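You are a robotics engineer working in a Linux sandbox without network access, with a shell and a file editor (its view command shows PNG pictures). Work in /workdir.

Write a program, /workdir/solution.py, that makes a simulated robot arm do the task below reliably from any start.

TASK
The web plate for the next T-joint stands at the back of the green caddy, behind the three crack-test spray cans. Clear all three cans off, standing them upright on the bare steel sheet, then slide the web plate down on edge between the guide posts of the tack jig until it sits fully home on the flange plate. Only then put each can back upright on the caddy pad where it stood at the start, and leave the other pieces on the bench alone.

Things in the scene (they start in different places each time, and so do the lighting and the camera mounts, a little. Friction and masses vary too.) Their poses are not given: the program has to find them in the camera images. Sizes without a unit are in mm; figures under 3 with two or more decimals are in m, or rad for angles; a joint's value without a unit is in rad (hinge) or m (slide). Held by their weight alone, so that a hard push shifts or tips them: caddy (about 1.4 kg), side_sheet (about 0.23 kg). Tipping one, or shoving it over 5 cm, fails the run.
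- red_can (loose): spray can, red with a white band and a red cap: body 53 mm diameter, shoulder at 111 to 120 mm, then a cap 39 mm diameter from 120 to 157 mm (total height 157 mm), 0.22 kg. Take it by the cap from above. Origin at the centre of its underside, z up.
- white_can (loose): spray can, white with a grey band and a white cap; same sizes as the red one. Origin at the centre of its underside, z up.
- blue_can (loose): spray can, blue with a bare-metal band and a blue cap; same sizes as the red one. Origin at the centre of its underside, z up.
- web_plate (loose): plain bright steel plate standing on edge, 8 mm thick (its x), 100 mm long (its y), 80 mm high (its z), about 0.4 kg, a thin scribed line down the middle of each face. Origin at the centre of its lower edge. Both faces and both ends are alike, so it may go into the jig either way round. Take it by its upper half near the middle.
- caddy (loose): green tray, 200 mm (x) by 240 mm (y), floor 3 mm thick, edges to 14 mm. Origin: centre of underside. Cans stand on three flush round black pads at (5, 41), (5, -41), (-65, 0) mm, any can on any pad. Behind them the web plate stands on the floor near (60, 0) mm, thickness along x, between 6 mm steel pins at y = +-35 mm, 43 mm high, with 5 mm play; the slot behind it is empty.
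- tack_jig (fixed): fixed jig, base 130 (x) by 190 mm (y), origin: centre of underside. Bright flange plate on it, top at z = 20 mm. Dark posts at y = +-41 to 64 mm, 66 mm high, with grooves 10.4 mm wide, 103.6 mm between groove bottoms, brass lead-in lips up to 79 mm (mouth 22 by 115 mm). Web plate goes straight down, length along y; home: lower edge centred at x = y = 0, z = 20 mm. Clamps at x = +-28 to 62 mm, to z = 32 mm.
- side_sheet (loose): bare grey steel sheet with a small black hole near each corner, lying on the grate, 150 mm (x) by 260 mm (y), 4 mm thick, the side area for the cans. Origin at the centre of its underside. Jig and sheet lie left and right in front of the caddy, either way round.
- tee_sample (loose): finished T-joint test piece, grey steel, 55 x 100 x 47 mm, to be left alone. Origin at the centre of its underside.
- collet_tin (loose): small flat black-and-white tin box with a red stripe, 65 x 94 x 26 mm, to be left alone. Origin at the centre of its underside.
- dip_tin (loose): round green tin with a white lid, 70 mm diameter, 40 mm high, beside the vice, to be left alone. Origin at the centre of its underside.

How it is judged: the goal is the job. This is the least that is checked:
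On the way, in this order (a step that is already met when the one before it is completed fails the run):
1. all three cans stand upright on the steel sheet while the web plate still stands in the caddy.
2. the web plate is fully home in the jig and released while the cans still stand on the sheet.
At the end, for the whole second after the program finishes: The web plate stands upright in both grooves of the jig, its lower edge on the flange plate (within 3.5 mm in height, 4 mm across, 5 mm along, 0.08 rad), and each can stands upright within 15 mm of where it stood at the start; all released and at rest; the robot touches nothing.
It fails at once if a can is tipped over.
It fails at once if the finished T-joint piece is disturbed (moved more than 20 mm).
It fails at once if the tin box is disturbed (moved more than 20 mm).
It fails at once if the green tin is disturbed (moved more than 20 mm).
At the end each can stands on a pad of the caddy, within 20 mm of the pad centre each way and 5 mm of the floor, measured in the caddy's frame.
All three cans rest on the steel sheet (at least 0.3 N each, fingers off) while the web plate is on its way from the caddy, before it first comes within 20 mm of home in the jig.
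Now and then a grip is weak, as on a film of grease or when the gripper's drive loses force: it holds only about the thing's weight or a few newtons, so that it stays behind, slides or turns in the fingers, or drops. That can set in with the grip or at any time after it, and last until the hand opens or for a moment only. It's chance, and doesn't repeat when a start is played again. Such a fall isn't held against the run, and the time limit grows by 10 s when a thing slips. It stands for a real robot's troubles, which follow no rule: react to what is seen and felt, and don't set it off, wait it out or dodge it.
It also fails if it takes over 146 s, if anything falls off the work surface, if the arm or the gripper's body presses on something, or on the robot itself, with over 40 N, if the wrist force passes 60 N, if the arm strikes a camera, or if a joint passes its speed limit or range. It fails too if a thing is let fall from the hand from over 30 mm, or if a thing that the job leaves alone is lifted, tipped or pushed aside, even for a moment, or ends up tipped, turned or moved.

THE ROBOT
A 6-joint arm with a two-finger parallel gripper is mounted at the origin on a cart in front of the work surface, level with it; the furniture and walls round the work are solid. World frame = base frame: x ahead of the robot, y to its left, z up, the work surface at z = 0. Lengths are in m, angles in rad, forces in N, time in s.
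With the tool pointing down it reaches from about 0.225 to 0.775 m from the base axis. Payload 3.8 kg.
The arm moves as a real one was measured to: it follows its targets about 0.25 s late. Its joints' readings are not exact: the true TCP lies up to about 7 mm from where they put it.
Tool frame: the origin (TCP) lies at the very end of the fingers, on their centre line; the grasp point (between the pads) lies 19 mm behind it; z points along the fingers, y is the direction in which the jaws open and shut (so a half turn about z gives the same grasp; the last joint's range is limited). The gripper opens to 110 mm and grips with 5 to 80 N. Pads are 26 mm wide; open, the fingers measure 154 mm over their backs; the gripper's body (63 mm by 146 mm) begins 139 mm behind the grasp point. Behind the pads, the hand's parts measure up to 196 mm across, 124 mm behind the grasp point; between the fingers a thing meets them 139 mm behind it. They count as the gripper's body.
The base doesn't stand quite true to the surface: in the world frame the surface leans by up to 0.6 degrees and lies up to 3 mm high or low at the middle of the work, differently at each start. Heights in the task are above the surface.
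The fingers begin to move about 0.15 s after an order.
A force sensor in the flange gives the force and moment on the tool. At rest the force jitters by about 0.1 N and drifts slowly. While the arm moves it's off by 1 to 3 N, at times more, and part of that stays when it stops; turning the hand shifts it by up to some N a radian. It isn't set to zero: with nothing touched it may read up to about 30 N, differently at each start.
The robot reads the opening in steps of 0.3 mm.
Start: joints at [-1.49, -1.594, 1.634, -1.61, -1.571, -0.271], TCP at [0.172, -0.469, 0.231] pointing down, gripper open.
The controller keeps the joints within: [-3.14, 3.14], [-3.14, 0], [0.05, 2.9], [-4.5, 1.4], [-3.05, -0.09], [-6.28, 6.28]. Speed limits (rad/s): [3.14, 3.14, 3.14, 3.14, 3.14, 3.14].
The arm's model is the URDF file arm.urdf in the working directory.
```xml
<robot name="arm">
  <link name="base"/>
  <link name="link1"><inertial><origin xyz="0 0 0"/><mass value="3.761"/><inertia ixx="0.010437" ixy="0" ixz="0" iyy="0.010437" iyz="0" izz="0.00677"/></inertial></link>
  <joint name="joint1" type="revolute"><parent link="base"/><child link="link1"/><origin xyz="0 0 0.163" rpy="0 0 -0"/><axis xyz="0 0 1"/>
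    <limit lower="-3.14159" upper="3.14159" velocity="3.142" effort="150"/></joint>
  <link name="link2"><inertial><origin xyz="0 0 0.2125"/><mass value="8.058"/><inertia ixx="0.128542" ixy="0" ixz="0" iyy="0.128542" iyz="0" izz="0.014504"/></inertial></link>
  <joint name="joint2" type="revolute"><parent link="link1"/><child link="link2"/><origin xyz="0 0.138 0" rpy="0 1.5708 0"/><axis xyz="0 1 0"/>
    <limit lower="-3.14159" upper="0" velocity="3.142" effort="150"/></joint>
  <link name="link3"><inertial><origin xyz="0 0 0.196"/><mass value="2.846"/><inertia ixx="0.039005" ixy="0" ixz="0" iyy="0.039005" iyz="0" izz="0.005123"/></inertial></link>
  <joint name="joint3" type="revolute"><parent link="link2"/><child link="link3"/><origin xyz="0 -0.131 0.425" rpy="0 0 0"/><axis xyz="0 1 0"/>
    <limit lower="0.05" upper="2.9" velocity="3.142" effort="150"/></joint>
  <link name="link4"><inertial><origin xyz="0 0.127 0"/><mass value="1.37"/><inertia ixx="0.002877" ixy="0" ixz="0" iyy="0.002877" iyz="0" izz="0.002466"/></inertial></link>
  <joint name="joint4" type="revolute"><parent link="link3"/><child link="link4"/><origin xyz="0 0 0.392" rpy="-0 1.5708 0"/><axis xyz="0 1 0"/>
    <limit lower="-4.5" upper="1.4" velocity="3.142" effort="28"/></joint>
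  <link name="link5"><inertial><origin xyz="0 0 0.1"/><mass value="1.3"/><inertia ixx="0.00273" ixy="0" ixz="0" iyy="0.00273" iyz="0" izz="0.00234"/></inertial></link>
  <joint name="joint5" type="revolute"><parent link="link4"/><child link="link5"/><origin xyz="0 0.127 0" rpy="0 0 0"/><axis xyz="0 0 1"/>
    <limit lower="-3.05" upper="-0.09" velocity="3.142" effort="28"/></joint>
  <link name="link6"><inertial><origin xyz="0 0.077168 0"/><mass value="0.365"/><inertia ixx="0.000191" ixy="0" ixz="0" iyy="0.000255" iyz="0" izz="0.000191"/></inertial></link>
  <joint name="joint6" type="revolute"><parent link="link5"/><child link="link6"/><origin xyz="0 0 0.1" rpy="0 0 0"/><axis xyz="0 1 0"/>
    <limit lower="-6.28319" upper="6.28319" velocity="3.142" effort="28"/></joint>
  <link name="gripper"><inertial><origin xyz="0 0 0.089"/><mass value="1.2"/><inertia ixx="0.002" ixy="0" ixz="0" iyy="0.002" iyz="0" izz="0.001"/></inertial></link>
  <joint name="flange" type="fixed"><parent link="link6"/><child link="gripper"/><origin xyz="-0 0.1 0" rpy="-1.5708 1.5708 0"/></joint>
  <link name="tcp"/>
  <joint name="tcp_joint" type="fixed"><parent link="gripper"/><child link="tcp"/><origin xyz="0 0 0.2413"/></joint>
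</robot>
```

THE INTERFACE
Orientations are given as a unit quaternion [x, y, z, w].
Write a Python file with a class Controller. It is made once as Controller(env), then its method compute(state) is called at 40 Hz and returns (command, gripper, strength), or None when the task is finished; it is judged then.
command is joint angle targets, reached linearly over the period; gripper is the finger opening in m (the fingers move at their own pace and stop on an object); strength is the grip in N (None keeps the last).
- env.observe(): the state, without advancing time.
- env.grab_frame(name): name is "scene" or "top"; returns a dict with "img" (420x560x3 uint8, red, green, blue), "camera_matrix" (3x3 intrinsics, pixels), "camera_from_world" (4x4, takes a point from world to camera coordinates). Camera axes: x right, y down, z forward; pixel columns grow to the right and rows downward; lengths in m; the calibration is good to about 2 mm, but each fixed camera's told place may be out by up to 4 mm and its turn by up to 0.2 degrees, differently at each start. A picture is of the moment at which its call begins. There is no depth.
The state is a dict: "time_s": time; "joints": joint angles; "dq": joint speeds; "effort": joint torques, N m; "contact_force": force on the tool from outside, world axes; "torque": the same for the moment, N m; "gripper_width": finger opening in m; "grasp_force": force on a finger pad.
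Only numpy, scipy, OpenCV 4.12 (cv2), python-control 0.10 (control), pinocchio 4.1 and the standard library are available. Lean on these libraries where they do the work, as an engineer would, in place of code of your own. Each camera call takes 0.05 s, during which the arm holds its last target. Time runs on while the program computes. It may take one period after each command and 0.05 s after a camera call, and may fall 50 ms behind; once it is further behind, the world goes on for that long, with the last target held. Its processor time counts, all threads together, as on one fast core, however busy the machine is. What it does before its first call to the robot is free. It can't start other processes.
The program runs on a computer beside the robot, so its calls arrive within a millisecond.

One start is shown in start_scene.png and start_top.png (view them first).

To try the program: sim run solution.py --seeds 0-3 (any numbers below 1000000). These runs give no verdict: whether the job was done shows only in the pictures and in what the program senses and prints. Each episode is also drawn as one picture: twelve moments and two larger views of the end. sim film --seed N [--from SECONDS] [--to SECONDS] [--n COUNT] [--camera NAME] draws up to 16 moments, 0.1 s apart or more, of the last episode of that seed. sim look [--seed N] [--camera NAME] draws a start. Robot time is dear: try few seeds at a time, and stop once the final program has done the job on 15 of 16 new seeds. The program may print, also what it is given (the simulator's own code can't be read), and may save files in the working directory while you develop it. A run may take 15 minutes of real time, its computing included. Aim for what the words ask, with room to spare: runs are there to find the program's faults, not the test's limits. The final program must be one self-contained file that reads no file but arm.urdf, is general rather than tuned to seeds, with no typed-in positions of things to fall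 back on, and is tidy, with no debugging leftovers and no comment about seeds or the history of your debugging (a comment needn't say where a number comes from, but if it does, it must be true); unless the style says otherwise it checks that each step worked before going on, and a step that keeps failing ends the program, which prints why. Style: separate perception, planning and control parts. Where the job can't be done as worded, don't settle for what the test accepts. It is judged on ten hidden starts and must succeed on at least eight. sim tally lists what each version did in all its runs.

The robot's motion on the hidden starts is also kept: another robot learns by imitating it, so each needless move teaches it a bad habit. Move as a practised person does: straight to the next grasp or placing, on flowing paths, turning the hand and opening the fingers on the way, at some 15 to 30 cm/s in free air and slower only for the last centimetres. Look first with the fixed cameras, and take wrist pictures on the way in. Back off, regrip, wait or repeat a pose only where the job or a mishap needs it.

View /workdir/start_scene.png

View /workdir/start_top.png

```bash
cd /workdir; ls -la; sim --help; cat arm.urdf | head -50; nproc; python -V; pip list 2>/dev/null
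```

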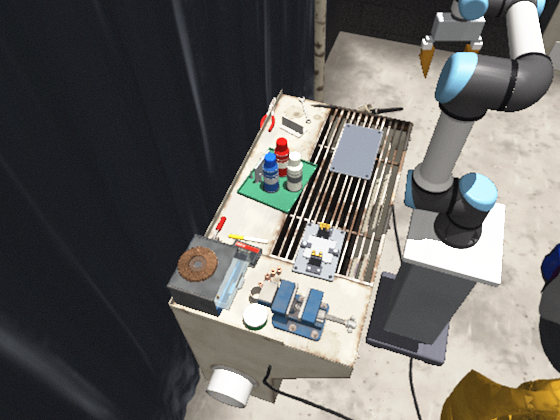

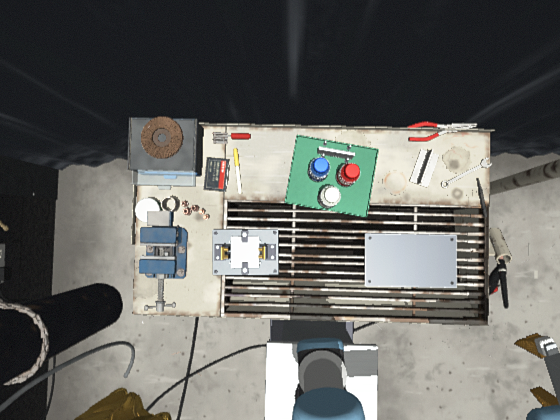

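```text
total 768
drwxr-xr-x  3 agent agent   4096 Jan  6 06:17 .
drwxr-xr-x 23 root  root    4096 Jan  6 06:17 ..
-rw-r--r--  1 agent agent   2853 Jan  1  1970 arm.urdf
drwxr-xr-x  2 agent agent   4096 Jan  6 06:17 pics
-rw-r--r--  1 agent agent 403136 Jan  1  1970 start_scene.png
-rw-r--r--  1 agent agent 360902 Jan  1  1970 start_top.png
usage: sim [-h] {run,look,film,tally} ...

positional arguments:
  {run,look,film,tally}

options:
  -h, --help            show this help message and exit
<robot name="arm">
  <link name="base"/>
  <link name="link1"><inertial><origin xyz="0 0 0"/><mass value="3.761"/><inertia ixx="0.010437" ixy="0" ixz="0" iyy="0.010437" iyz="0" izz="0.00677"/></inertial></link>
  <joint name="joint1" type="revolute"><parent link="base"/><child link="link1"/><origin xyz="0 0 0.163" rpy="0 0 -0"/><axis xyz="0 0 1"/>
    <limit lower="-3.14159" upper="3.14159" velocity="3.142" effort="150"/></joint>
  <link name="link2"><inertial><origin xyz="0 0 0.2125"/><mass value="8.058"/><inertia ixx="0.128542" ixy="0" ixz="0" iyy="0.128542" iyz="0" izz="0.014504"/></inertial></link>
  <joint name="joint2" type="revolute"><parent link="link1"/><child link="link2"/><origin xyz="0 0.138 0" rpy="0 1.5708 0"/><axis xyz="0 1 0"/>
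    <limit lower="-3.14159" upper="0" velocity="3.142" effort="150"/></joint>
  <link name="link3"><inertial><origin xyz="0 0 0.196"/><mass value="2.846"/><inertia ixx="0.039005" ixy="0" ixz="0" iyy="0.039005" iyz="0" izz="0.005123"/></inertial></link>
  <joint name="joint3" type="revolute"><parent link="link2"/><child link="link3"/><origin xyz="0 -0.131 0.425" rpy="0 0 0"/><axis xyz="0 1 0"/>
    <limit lower="0.05" upper="2.9" velocity="3.142" effort="150"/></joint>
  <link name="link4"><inertial><origin xyz="0 0.127 0"/><mass value="1.37"/><inertia ixx="0.002877" ixy="0" ixz="0" iyy="0.002877" iyz="0" izz="0.002466"/></inertial></link>
  <joint name="joint4" type="revolute"><parent link="link3"/><child link="link4"/><origin xyz="0 0 0.392" rpy="-0 1.5708 0"/><axis xyz="0 1 0"/>
    <limit lower="-4.5" upper="1.4" velocity="3.142" effort="28"/></joint>
  <link name="link5"><inertial><origin xyz="0 0 0.1"/><mass value="1.3"/><inertia ixx="0.00273" ixy="0" ixz="0" iyy="0.00273" iyz="0" izz="0.00234"/></inertial></link>
  <joint name="joint5" type="revolute"><parent link="link4"/><child link="link5"/><origin xyz="0 0.127 0" rpy="0 0 0"/><axis xyz="0 0 1"/>
    <limit lower="-3.05" upper="-0.09" velocity="3.142" effort="28"/></joint>
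  <link name="link6"><inertial><origin xyz="0 0.077168 0"/><mass value="0.365"/><inertia ixx="0.000191" ixy="0" ixz="0" iyy="0.000255" iyz="0" izz="0.000191"/></inertial></link>
  <joint name="joint6" type="revolute"><parent link="link5"/><child link="link6"/><origin xyz="0 0 0.1" rpy="0 0 0"/><axis xyz="0 1 0"/>
    <limit lower="-6.28319" upper="6.28319" velocity="3.142" effort="28"/></joint>
  <link name="gripper"><inertial><origin xyz="0 0 0.089"/><mass value="1.2"/><inertia ixx="0.002" ixy="0" ixz="0" iyy="0.002" iyz="0" izz="0.001"/></inertial></link>
  <joint name="flange" type="fixed"><parent link="link6"/><child link="gripper"/><origin xyz="-0 0.1 0" rpy="-1.5708 1.5708 0"/></joint>
  <link name="tcp"/>
  <joint name="tcp_joint" type="fixed"><parent link="gripper"/><child link="tcp"/><origin xyz="0 0 0.2413"/></joint>
</robot>4
Python 3.13.15
```

```bash
cd /workdir; for c in run look film tally; do sim $c --help; done; ls pics; python -c "import matplotlib; print(matplotlib.__version__)"; python -c "import cv2, scipy, pinocchio; print(cv2.__version__, scipy.__version__, pinocchio.__version__)"
```

```bash
cd /workdir; mkdir -p dev; python -c "
import cv2
a=cv2.imread('start_top.png');print(a.shape)
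cv2.imwrite('dev/a.png',cv2.resize(a[110:330,190:480],None,fx=5,fy=5,interpolation=cv2.INTER_CUBIC))
a=cv2.imread('start_scene.png')
cv2.imwrite('dev/b.png',cv2.resize(a[100:300,210:420],None,fx=6,fy=6,interpolation=cv2.INTER_CUBIC))
"
```

View /workdir/dev/a.png

View /workdir/dev/b.png

```text
usage: sim run [-h] [--seeds SEEDS] [--film] program

positional arguments:
  program

options:
  -h, --help     show this help message and exit
  --seeds SEEDS
  --film
usage: sim look [-h] [--seed SEED] [--camera CAMERA]

options:
  -h, --help       show this help message and exit
  --seed SEED
  --camera CAMERA
usage: sim film [-h] [--seed SEED] [--from START] [--to STOP] [--n N]
                [--camera CAMERA]

options:
  -h, --help       show this help message and exit
  --seed SEED
  --from START
  --to STOP
  --n N
  --camera CAMERA
usage: sim tally [-h] [program]

positional arguments:
  program

options:
  -h, --help  show this help message and exit
3.11.2
4.12.0 1.16.1 4.1.0
```

```text
(420, 560, 3)
```

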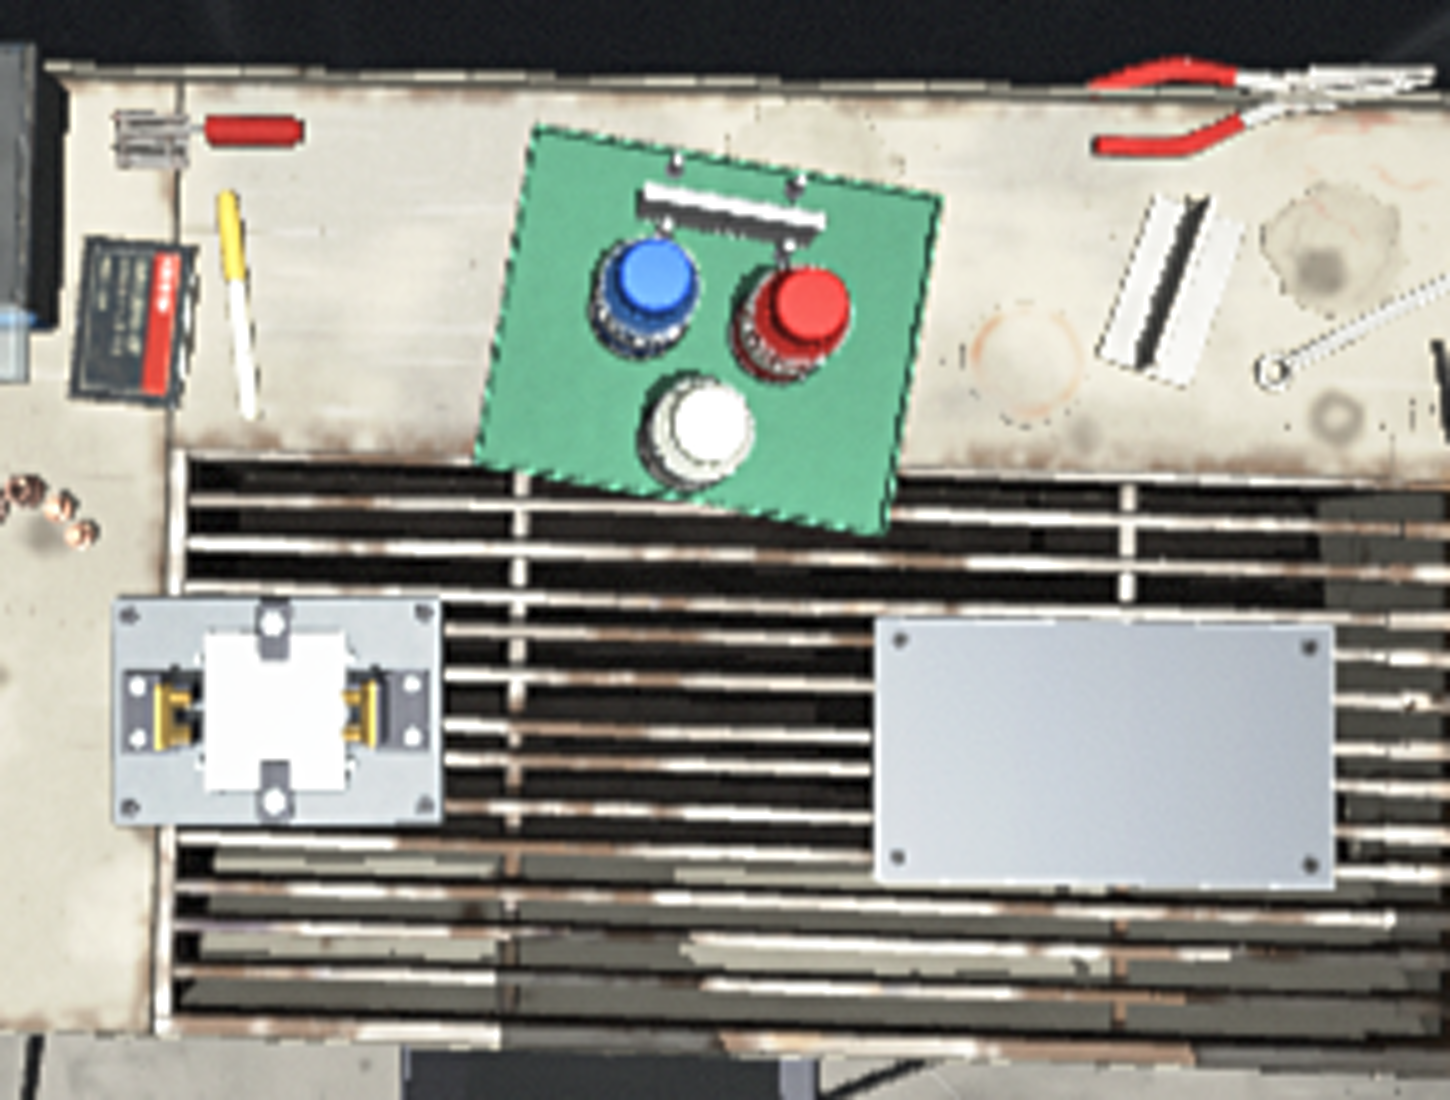

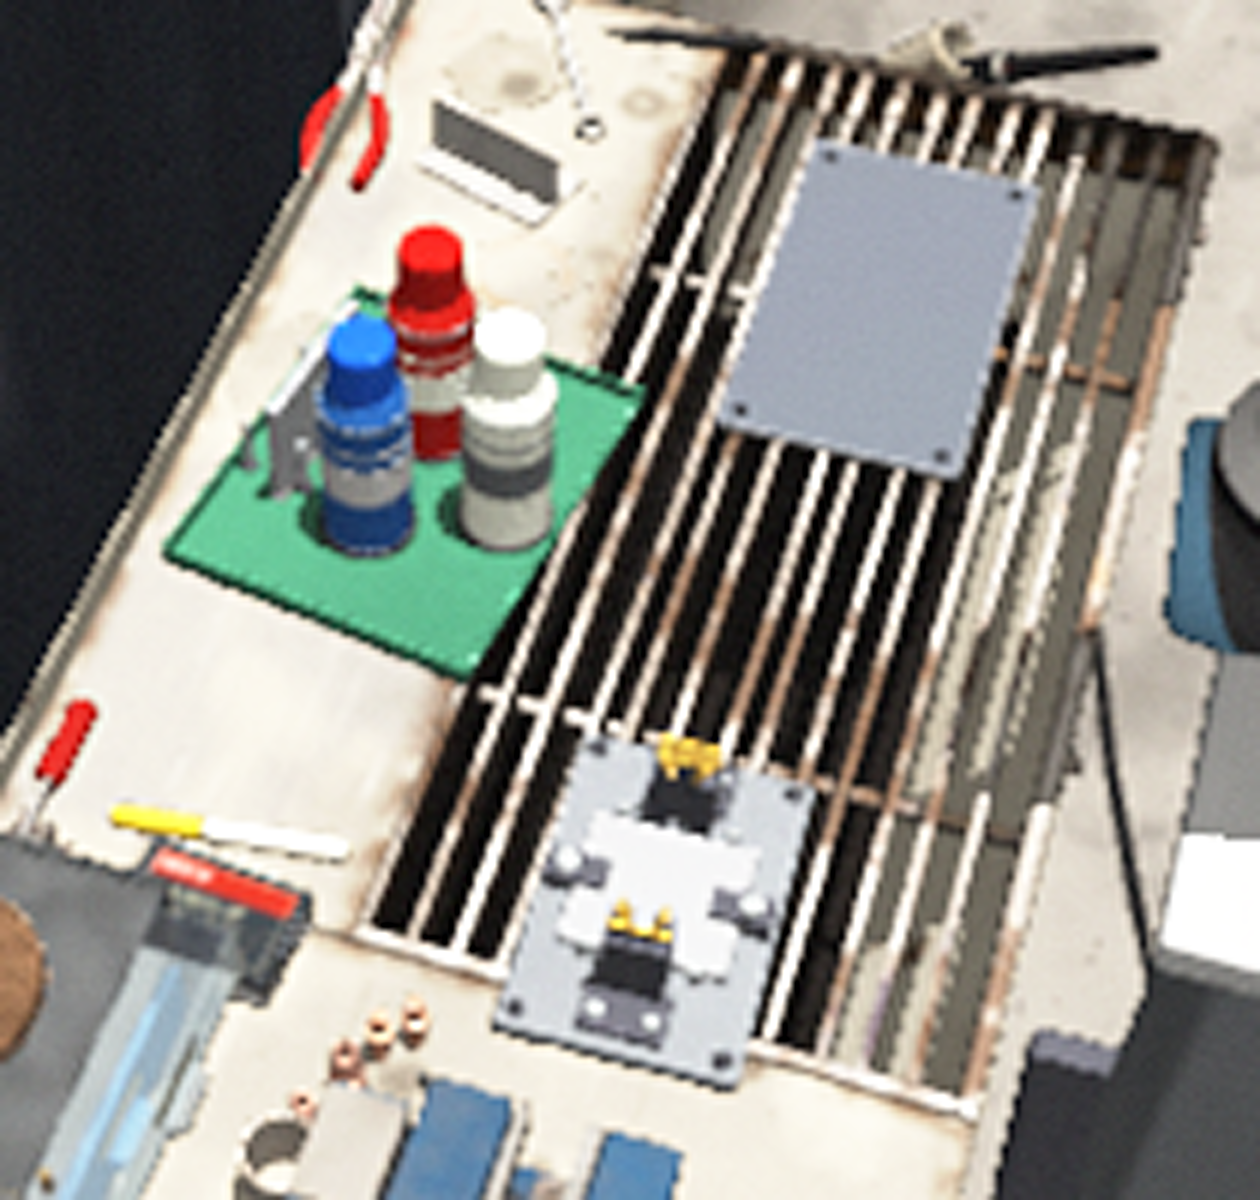

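```bash
cd /workdir; cat > dev/cap.py <<'E'
import numpy as np, pickle, time, os
class Controller:
    def __init__(s, env):
        s.env=env
        d={n:[env.grab_frame(n) for _ in range(2)] for n in ('top','scene')}
        d['state']=env.observe()
        k=len([f for f in os.listdir('dev') if f.startswith('cap_')])
        pickle.dump(d,open(f'dev/cap_{time.time_ns()}.pkl','wb'))
        np.set_printoptions(precision=4,suppress=True)
        for n in ('top','scene'):
            T=np.array(d[n][0]['camera_from_world']); print(n,np.linalg.inv(T)[:3,3],np.array(d[n][0]['camera_matrix']).ravel(), d[n][0].keys())
        print(d['state'])
    def compute(s,st): return None
E
time sim run dev/cap.py --seeds 0-11; ls dev pics
```

```text
seed 0: ran (1.5 s)
  peaks (forces smoothed over 0.04 s; joint_speed as a share of its limit): {'wrist_N': 0.02, 'joint_speed': 0.0}
  printed:
    top [0.4918 0.1195 1.353 ] [474.9333   0.     282.5113   0.     474.9333 208.2663   0.       0.
       1.    ] dict_keys(['img', 'camera_matrix', 'camera_from_world'])
    scene [0.2735 0.9457 1.2328] [455.8083   0.     286.0332   0.     455.8083 207.9008   0.       0.
       1.    ] dict_keys(['img', 'camera_matrix', 'camera_from_world'])
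    {'time_s': 0.2, 'joints': array([-1.4903, -1.5943,  1.6338, -1.6103, -1.5708, -0.2713]), 'dq': array([-0.001 ,  0.0003,  0.0017, -0.0014,  0.001 , -0.0003]), 'effort': array([ -0.0983, -23.3661, -24.5602,  -2.8022,   0.0072,   0.0005]), 'contact_force': array([  3.1549,   5.9816, -10.3436]), 'torque': array([ 0.2043, -0.2126, -0.0553]), 'grasp_force': 0.0, 'gripper_width': 0.11052}
seed 1: ran (1.5 s)
  peaks (forces smoothed over 0.04 s; joint_speed as a share of its limit): {'wrist_N': 0.03, 'joint_speed': 0.0}
  printed:
    top [0.505  0.1163 1.3476] [474.9333   0.     282.5113   0.     474.9333 208.2663   0.       0.
       1.    ] dict_keys(['img', 'camera_matrix', 'camera_from_world'])
    scene [0.2988 0.971  1.2316] [455.8083   0.     286.0332   0.     455.8083 207.9008   0.       0.
       1.    ] dict_keys(['img', 'camera_matrix', 'camera_from_world'])
    {'time_s': 0.2, 'joints': array([-1.4903, -1.5943,  1.6338, -1.6103, -1.5708, -0.2713]), 'dq': array([-0.0005, -0.0007, -0.0004,  0.0006, -0.0001, -0.0012]), 'effort': array([  0.1984, -23.5949, -24.5381,  -2.7907,   0.0266,   0.0063]), 'contact_force': array([ 0.72  , -6.1135, -2.7365]), 'torque': array([-0.0726, -0.0114, -0.007 ]), 'grasp_force': 0.0, 'gripper_width': 0.11052}
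seed 2: ran (1.5 s)
  peaks (forces smoothed over 0.04 s; joint_speed as a share of its limit): {'wrist_N': 0.04, 'joint_speed': 0.0}
  printed:
    top [0.476  0.0995 1.3732] [474.9333   0.     282.5113   0.     474.9333 208.2663   0.       0.
       1.    ] dict_keys(['img', 'camera_matrix', 'camera_from_world'])
    scene [0.2671 0.942  1.2407] [455.8083   0.     286.0332   0.     455.8083 207.9008   0.       0.
       1.    ] dict_keys(['img', 'camera_matrix', 'camera_from_world'])
    {'time_s': 0.2, 'joints': array([-1.4903, -1.5943,  1.6338, -1.6103, -1.5708, -0.2713]), 'dq': array([-0.0003, -0.0002,  0.0009, -0.0002,  0.0003, -0.0007]), 'effort': array([ -0.1666, -23.314 , -24.5656,  -2.8126,   0.0041,   0.0049]), 'contact_force': array([-0.3737, -2.2173, -8.9598]), 'torque': array([-0.0145,  0.1299, -0.03  ]), 'grasp_force': 0.0, 'gripper_width': 0.11052}
seed 3: ran (1.5 s)
  peaks (forces smoothed over 0.04 s; joint_speed as a share of its limit): {'wrist_N': 0.03, 'joint_speed': 0.0}
  printed:
    top [0.4803 0.1045 1.3663] [474.9333   0.     282.5113   0.     474.9333 208.2663   0.       0.
       1.    ] dict_keys(['img', 'camera_matrix', 'camera_from_world'])
    scene [0.2659 0.9583 1.2374] [455.8083   0.     286.0332   0.     455.8083 207.9008   0.       0.
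       1.    ] dict_keys(['img', 'camera_matrix', 'camera_from_world'])
    {'time_s': 0.2, 'joints': array([-1.4903, -1.5943,  1.6338, -1.6103, -1.5708, -0.2713]), 'dq': array([ 0.0001, -0.0009, -0.0007, -0.0008, -0.0001, -0.0008]), 'effort': array([ -0.271 , -23.5215, -24.547 ,  -2.7956,  -0.022 ,   0.0025]), 'contact_force': array([2.9462, 0.0418, 0.7028]), 'torque': array([ 0.0013, -0.0397, -0.0273]), 'grasp_force': 0.0, 'gripper_width': 0.11052}
seed 4: ran (1.5 s)
  peaks (forces smoothed over 0.04 s; joint_speed as a share of its limit): {'wrist_N': 0.03, 'joint_speed': 0.0}
  printed:
    top [0.5035 0.1165 1.3481] [474.9333   0.     282.5113   0.     474.9333 208.2663   0.       0.
       1.    ] dict_keys(['img', 'camera_matrix', 'camera_from_world'])
    scene [0.2922 0.9755 1.2529] [455.8083   0.     286.0332   0.     455.8083 207.9008   0.       0.
       1.    ] dict_keys(['img', 'camera_matrix', 'camera_from_world'])
    {'time_s': 0.2, 'joints': array([-1.4903, -1.5943,  1.6338, -1.6103, -1.5708, -0.2713]), 'dq': array([ 0.0012, -0.002 ,  0.0018, -0.0001, -0.0004, -0.0006]), 'effort': array([  0.1669, -23.668 , -24.5309,  -2.7885,   0.0267,   0.0002]), 'contact_force': array([-7.4175, -0.8116, -2.3119]), 'torque': array([-0.0099,  0.2464, -0.0475]), 'grasp_force': 0.0, 'gripper_width': 0.11052}
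seed 5: ran (1.5 s)
  peaks (forces smoothed over 0.04 s; joint_speed as a share of its limit): {'wrist_N': 0.02, 'joint_speed': 0.0}
  printed:
    top [0.4697 0.1028 1.3734] [474.9333   0.     282.5113   0.     474.9333 208.2663   0.       0.
       1.    ] dict_keys(['img', 'camera_matrix', 'camera_from_world'])
    scene [0.2795 0.9684 1.2342] [455.8083   0.     286.0332   0.     455.8083 207.9008   0.       0.
       1.    ] dict_keys(['img', 'camera_matrix', 'camera_from_world'])
    {'time_s': 0.2, 'joints': array([-1.4903, -1.5943,  1.6338, -1.6103, -1.5708, -0.2713]), 'dq': array([ 0.0006,  0.0003, -0.0002, -0.0007, -0.    , -0.    ]), 'effort': array([ -0.1523, -23.2367, -24.5717,  -2.8045,   0.0095,  -0.0089]), 'contact_force': array([ 1.1448, -7.1373, -1.2819]), 'torque': array([-0.3879, -0.1145,  0.2066]), 'grasp_force': 0.0, 'gripper_width': 0.11052}
seed 6: ran (1.5 s)
  peaks (forces smoothed over 0.04 s; joint_speed as a share of its limit): {'wrist_N': 0.03, 'joint_speed': 0.0}
  printed:
    top [0.4879 0.093  1.3766] [474.9333   0.     282.5113   0.     474.9333 208.2663   0.       0.
       1.    ] dict_keys(['img', 'camera_matrix', 'camera_from_world'])
    scene [0.2995 0.9766 1.2568] [455.8083   0.     286.0332   0.     455.8083 207.9008   0.       0.
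       1.    ] dict_keys(['img', 'camera_matrix', 'camera_from_world'])
    {'time_s': 0.2, 'joints': array([-1.4903, -1.5943,  1.6338, -1.6103, -1.5708, -0.2713]), 'dq': array([ 0.0008, -0.    , -0.0004,  0.0012,  0.0009,  0.0002]), 'effort': array([  0.1358, -23.5031, -24.5485,  -2.7945,   0.0267,   0.0009]), 'contact_force': array([-2.9245,  8.0871,  0.716 ]), 'torque': array([0.2269, 0.0623, 0.2389]), 'grasp_force': 0.0, 'gripper_width': 0.11052}
seed 7: ran (1.5 s)
  peaks (forces smoothed over 0.04 s; joint_speed as a share of its limit): {'wrist_N': 0.02, 'joint_speed': 0.0}
  printed:
    top [0.4894 0.1147 1.3447] [474.9333   0.     282.5113   0.     474.9333 208.2663   0.       0.
       1.    ] dict_keys(['img', 'camera_matrix', 'camera_from_world'])
    scene [0.2541 0.9476 1.2305] [455.8083   0.     286.0332   0.     455.8083 207.9008   0.       0.
       1.    ] dict_keys(['img', 'camera_matrix', 'camera_from_world'])
    {'time_s': 0.2, 'joints': array([-1.4903, -1.5943,  1.6338, -1.6103, -1.5708, -0.2713]), 'dq': array([-0.0005,  0.0013,  0.0003,  0.0016,  0.0009, -0.0008]), 'effort': array([ -0.249 , -23.2711, -24.5658,  -2.8119,  -0.011 ,  -0.0046]), 'contact_force': array([ 1.6975, -5.9415,  0.653 ]), 'torque': array([-0.12  , -0.0338,  0.0521]), 'grasp_force': 0.0, 'gripper_width': 0.11052}
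seed 8: ran (1.5 s)
  peaks (forces smoothed over 0.04 s; joint_speed as a share of its limit): {'wrist_N': 0.04, 'joint_speed': 0.0}
  printed:
    top [0.4731 0.1232 1.3641] [474.9333   0.     282.5113   0.     474.9333 208.2663   0.       0.
       1.    ] dict_keys(['img', 'camera_matrix', 'camera_from_world'])
    scene [0.2616 0.9719 1.247 ] [455.8083   0.     286.0332   0.     455.8083 207.9008   0.       0.
       1.    ] dict_keys(['img', 'camera_matrix', 'camera_from_world'])
    {'time_s': 0.2, 'joints': array([-1.4903, -1.5943,  1.6338, -1.6103, -1.5708, -0.2713]), 'dq': array([ 0.0006,  0.0007,  0.0003, -0.0012, -0.0016, -0.0011]), 'effort': array([  0.0959, -23.6302, -24.5329,  -2.787 ,   0.0206,  -0.0014]), 'contact_force': array([-0.1165, -0.1019,  5.2802]), 'torque': array([-0.0842,  0.0258, -0.0064]), 'grasp_force': 0.0, 'gripper_width': 0.11052}
seed 9: ran (1.5 s)
  peaks (forces smoothed over 0.04 s; joint_speed as a share of its limit): {'wrist_N': 0.03, 'joint_speed': 0.0}
  printed:
    top [0.475  0.1136 1.37  ] [474.9333   0.     282.5113   0.     474.9333 208.2663   0.       0.
       1.    ] dict_keys(['img', 'camera_matrix', 'camera_from_world'])
    scene [0.2793 0.988  1.225 ] [455.8083   0.     286.0332   0.     455.8083 207.9008   0.       0.
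       1.    ] dict_keys(['img', 'camera_matrix', 'camera_from_world'])
    {'time_s': 0.2, 'joints': array([-1.4903, -1.5943,  1.6338, -1.6103, -1.5708, -0.2713]), 'dq': array([-0.0006,  0.    ,  0.0005, -0.0019,  0.0003,  0.001 ]), 'effort': array([  0.2199, -23.728 , -24.5284,  -2.7799,   0.0292,  -0.0042]), 'contact_force': array([-3.1773, -2.1365, -4.186 ]), 'torque': array([ 0.0873, -0.0582, -0.037 ]), 'grasp_force': 0.0, 'gripper_width': 0.11052}
seed 10: ran (1.5 s)
  peaks (forces smoothed over 0.04 s; joint_speed as a share of its limit): {'wrist_N': 0.02, 'joint_speed': 0.0}
  printed:
    top [0.4913 0.1069 1.3793] [474.9333   0.     282.5113   0.     474.9333 208.2663   0.       0.
       1.    ] dict_keys(['img', 'camera_matrix', 'camera_from_world'])
    scene [0.2685 0.9672 1.2316] [455.8083   0.     286.0332   0.     455.8083 207.9008   0.       0.
       1.    ] dict_keys(['img', 'camera_matrix', 'camera_from_world'])
    {'time_s': 0.2, 'joints': array([-1.4903, -1.5943,  1.6338, -1.6103, -1.5708, -0.2713]), 'dq': array([ 0.0005, -0.0004,  0.0014,  0.0015,  0.0001, -0.001 ]), 'effort': array([  0.0905, -23.4185, -24.5529,  -2.8051,   0.0272,   0.0037]), 'contact_force': array([ 2.2771, 10.5928,  6.0735]), 'torque': array([-0.3009, -0.159 ,  0.3844]), 'grasp_force': 0.0, 'gripper_width': 0.11052}
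seed 11: ran (1.5 s)
  peaks (forces smoothed over 0.04 s; joint_speed as a share of its limit): {'wrist_N': 0.03, 'joint_speed': 0.0}
  printed:
    top [0.4662 0.1176 1.3414] [474.9333   0.     282.5113   0.     474.9333 208.2663   0.       0.
       1.    ] dict_keys(['img', 'camera_matrix', 'camera_from_world'])
    scene [0.2561 0.9798 1.2412] [455.8083   0.     286.0332   0.     455.8083 207.9008   0.       0.
       1.    ] dict_keys(['img', 'camera_matrix', 'camera_from_world'])
    {'time_s': 0.2, 'joints': array([-1.4903, -1.5943,  1.6338, -1.6103, -1.5708, -0.2713]), 'dq': array([ 0.0007, -0.0003,  0.0009,  0.0021,  0.0009,  0.0003]), 'effort': array([ -0.0217, -23.7621, -24.5234,  -2.784 ,   0.0028,  -0.0041]), 'contact_force': array([-4.8519,  3.0875, -3.5253]), 'torque': array([-0.0453, -0.0501,  0.0203]), 'grasp_force': 0.0, 'gripper_width': 0.11052}
12 run
dev:
a.png
b.png
cap.py
cap_1799216332249024505.pkl
cap_1799216332327392800.pkl
cap_1799216332695286238.pkl
cap_1799216333037273798.pkl
cap_1799216349015294955.pkl
cap_1799216349395188963.pkl
cap_1799216349418732441.pkl
cap_1799216351684659106.pkl
cap_1799216361273960854.pkl
cap_1799216364481816503.pkl
cap_1799216364527121521.pkl
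cap_1799216364636371874.pkl

pics:

real	0m49.536s
user	0m0.068s
sys	0m0.024s
```

```bash
cd /workdir; cat > dev/ren.py <<'E'
import pickle,glob,numpy as np,os,cv2
xs={0:(0.4918,0.1195),1:(0.505,0.1163),2:(0.476,0.0995),3:(0.4803,0.1045),4:(0.5035,0.1165),5:(0.4697,0.1028),6:(0.4879,0.093),7:(0.4894,0.1147),8:(0.4731,0.1232),9:(0.475,0.1136),10:(0.4913,0.1069),11:(0.4662,0.1176)}
for f in glob.glob('dev/cap_*.pkl'):
    d=pickle.load(open(f,'rb')); c=np.linalg.inv(d['top'][0]['camera_from_world'])[:2,3]
    s=min(xs,key=lambda k:np.linalg.norm(c-xs[k])); os.rename(f,f'dev/s{s}.pkl')
E
python dev/ren.py; cat > dev/mont.py <<'E'
import pickle,numpy as np,cv2
def rect(fr,z,x0=.2,x1=.85,y0=-.5,y1=.5,res=.002):
    K=fr['camera_matrix'];T=fr['camera_from_world']
    X,Y=np.meshgrid(np.arange(x1,x0,-res),np.arange(y1,y0,-res),indexing='ij')
    P=np.stack([X,Y,0*X+z],-1)@T[:3,:3].T+T[:3,3];uv=P@K.T;uv=(uv[...,:2]/uv[...,2:]).astype('f4')
    return cv2.remap(fr['img'],uv[...,0],uv[...,1],cv2.INTER_CUBIC)
if __name__=='__main__':
  for cam in('top','scene'):
    ims=[rect(pickle.load(open(f'dev/s{s}.pkl','rb'))[cam][0],0) for s in range(12)]
    cv2.imwrite(f'dev/m_{cam}.png',np.vstack([np.hstack(ims[i*3:i*3+3]) for i in range(4)])[...,::-1])
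  d=pickle.load(open('dev/s0.pkl','rb'));print(np.std(d['top'][0]['img']*1.-d['top'][1]['img'])/1.414, d['top'][0]['camera_from_world'])
E
python dev/mont.py
```

View /workdir/dev/m_top.png

View /workdir/dev/m_scene.png

```text
1.2554460483553218 [[ 0.00411131 -0.9999839  -0.00391111  0.122783  ]
 [-0.998521   -0.0038932  -0.05422778  0.56495058]
 [ 0.05421168  0.00412827 -0.99852093  1.32383118]
 [ 0.          0.          0.          1.        ]]
```

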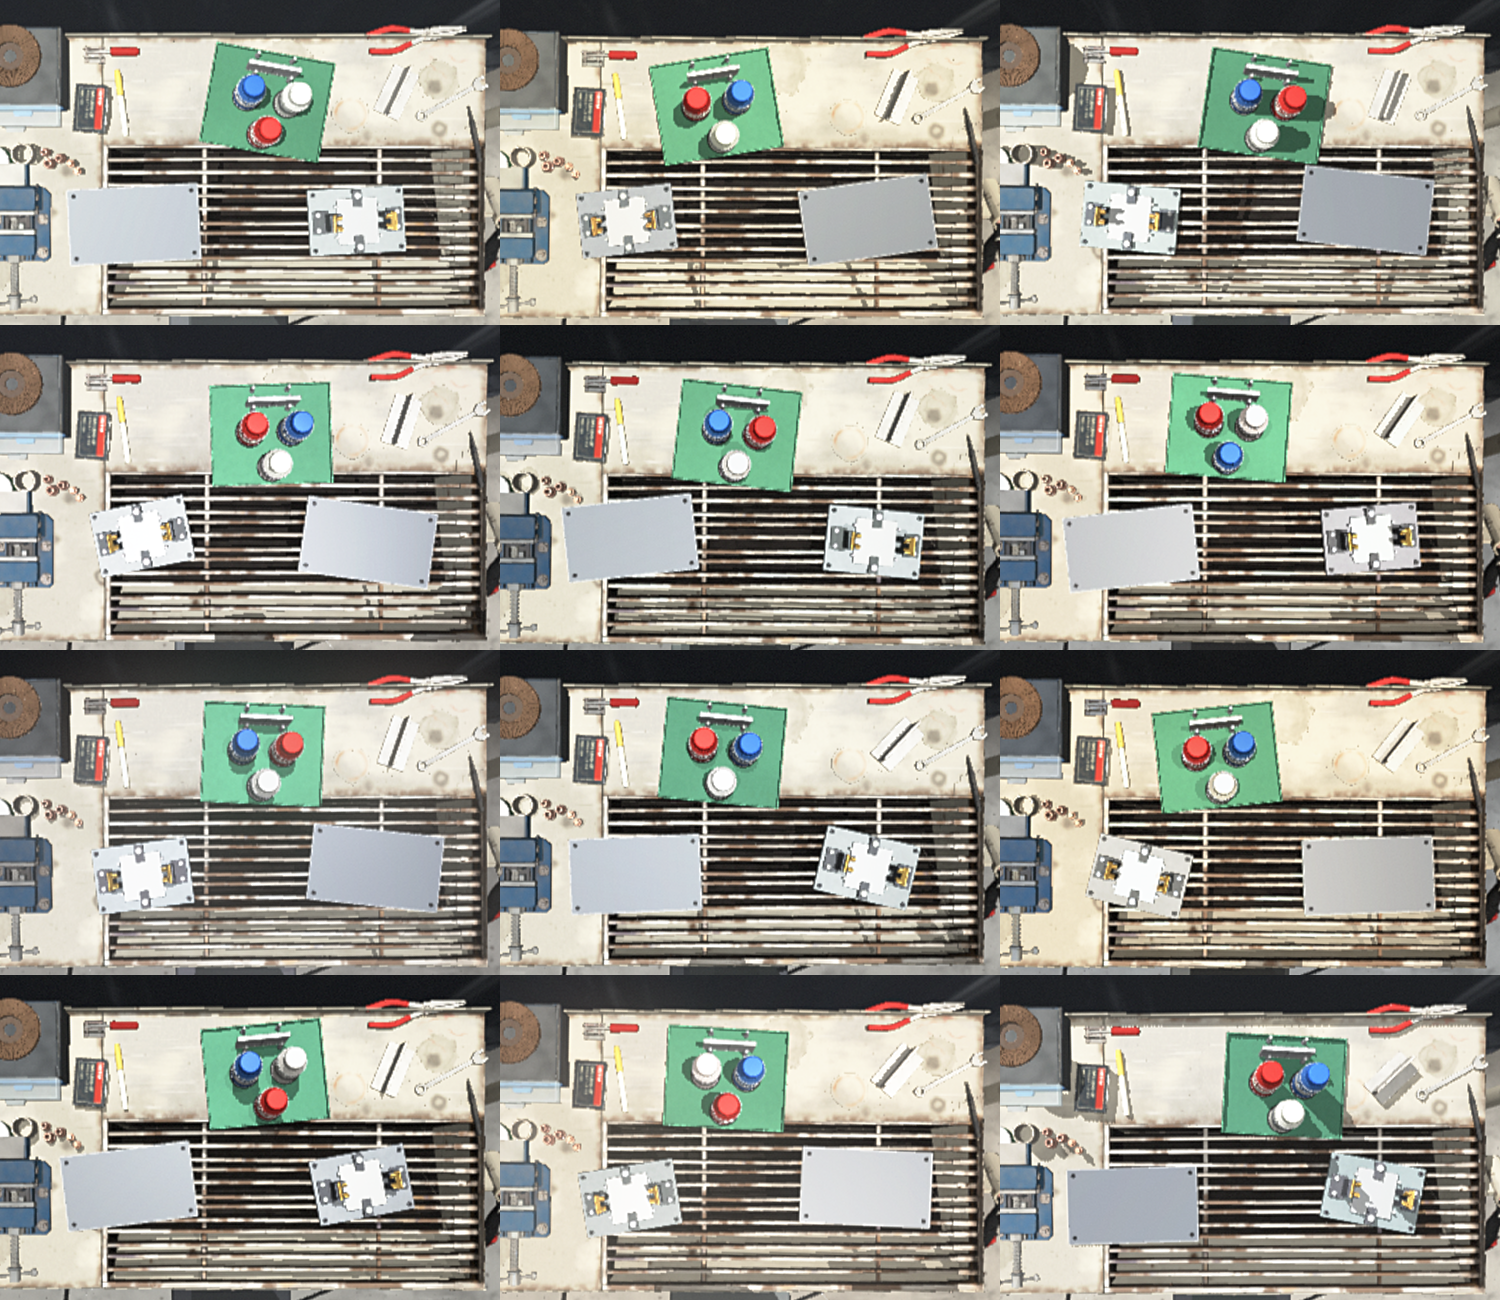

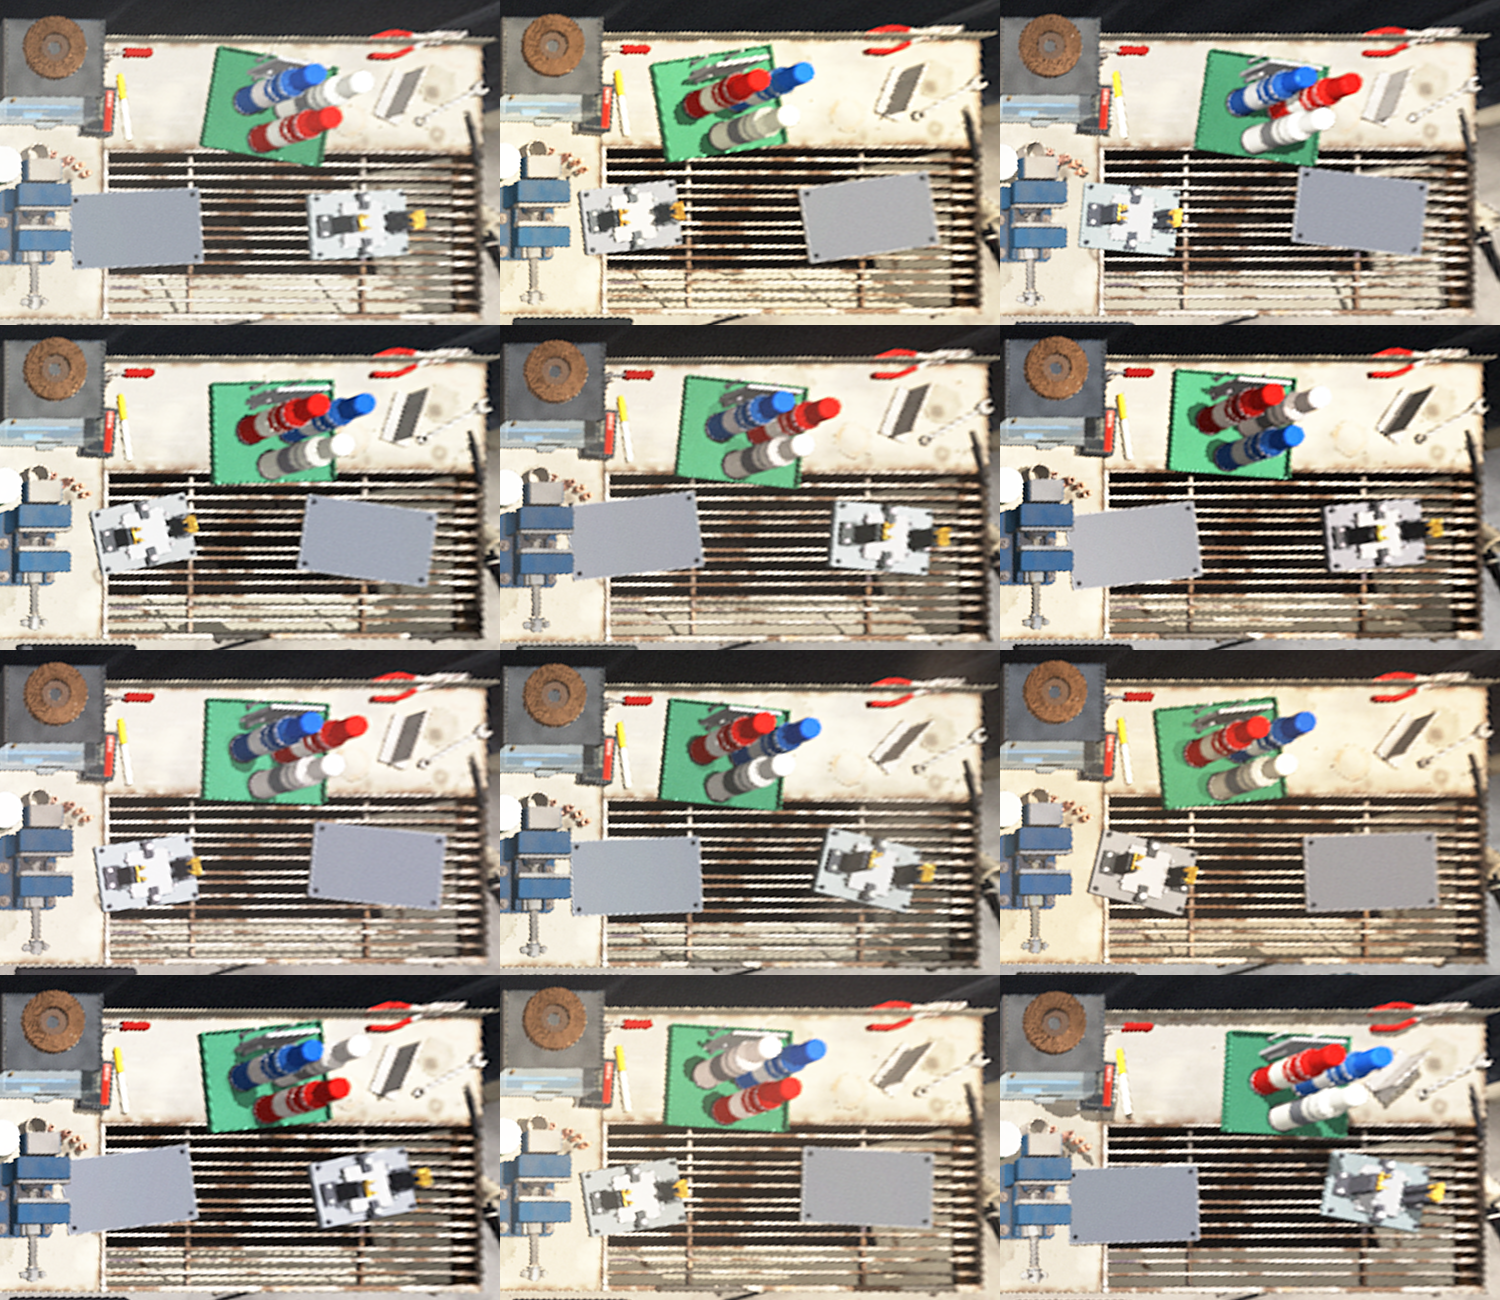

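```bash
cd /workdir; cat > dev/z.py <<'E'
import pickle,numpy as np,cv2
from mont import rect
J={0:(.41,-.215),1:(.41,.245),2:(.415,.24),8:(.395,.22),11:(.415,-.245),5:(.42,-.24)}
ims=[];im2=[]
for s,(x,y) in J.items():
    d=pickle.load(open(f'dev/s{s}.pkl','rb'))
    ims.append(rect(d['top'][0],.02,x-.1,x+.1-1e-6,y-.125,y+.125-1e-6,.0004))
    im2.append(rect(d['top'][0],.16,.5,.78-1e-6,-.16,.16-1e-6,.0005))
cv2.imwrite('dev/a.png',np.vstack([np.hstack(ims[i*2:i*2+2]) for i in range(3)])[...,::-1])
cv2.imwrite('dev/b.png',np.vstack([np.hstack(im2[i*2:i*2+2]) for i in range(3)])[...,::-1])
E
python dev/z.py
```

View /workdir/dev/a.png

View /workdir/dev/b.png

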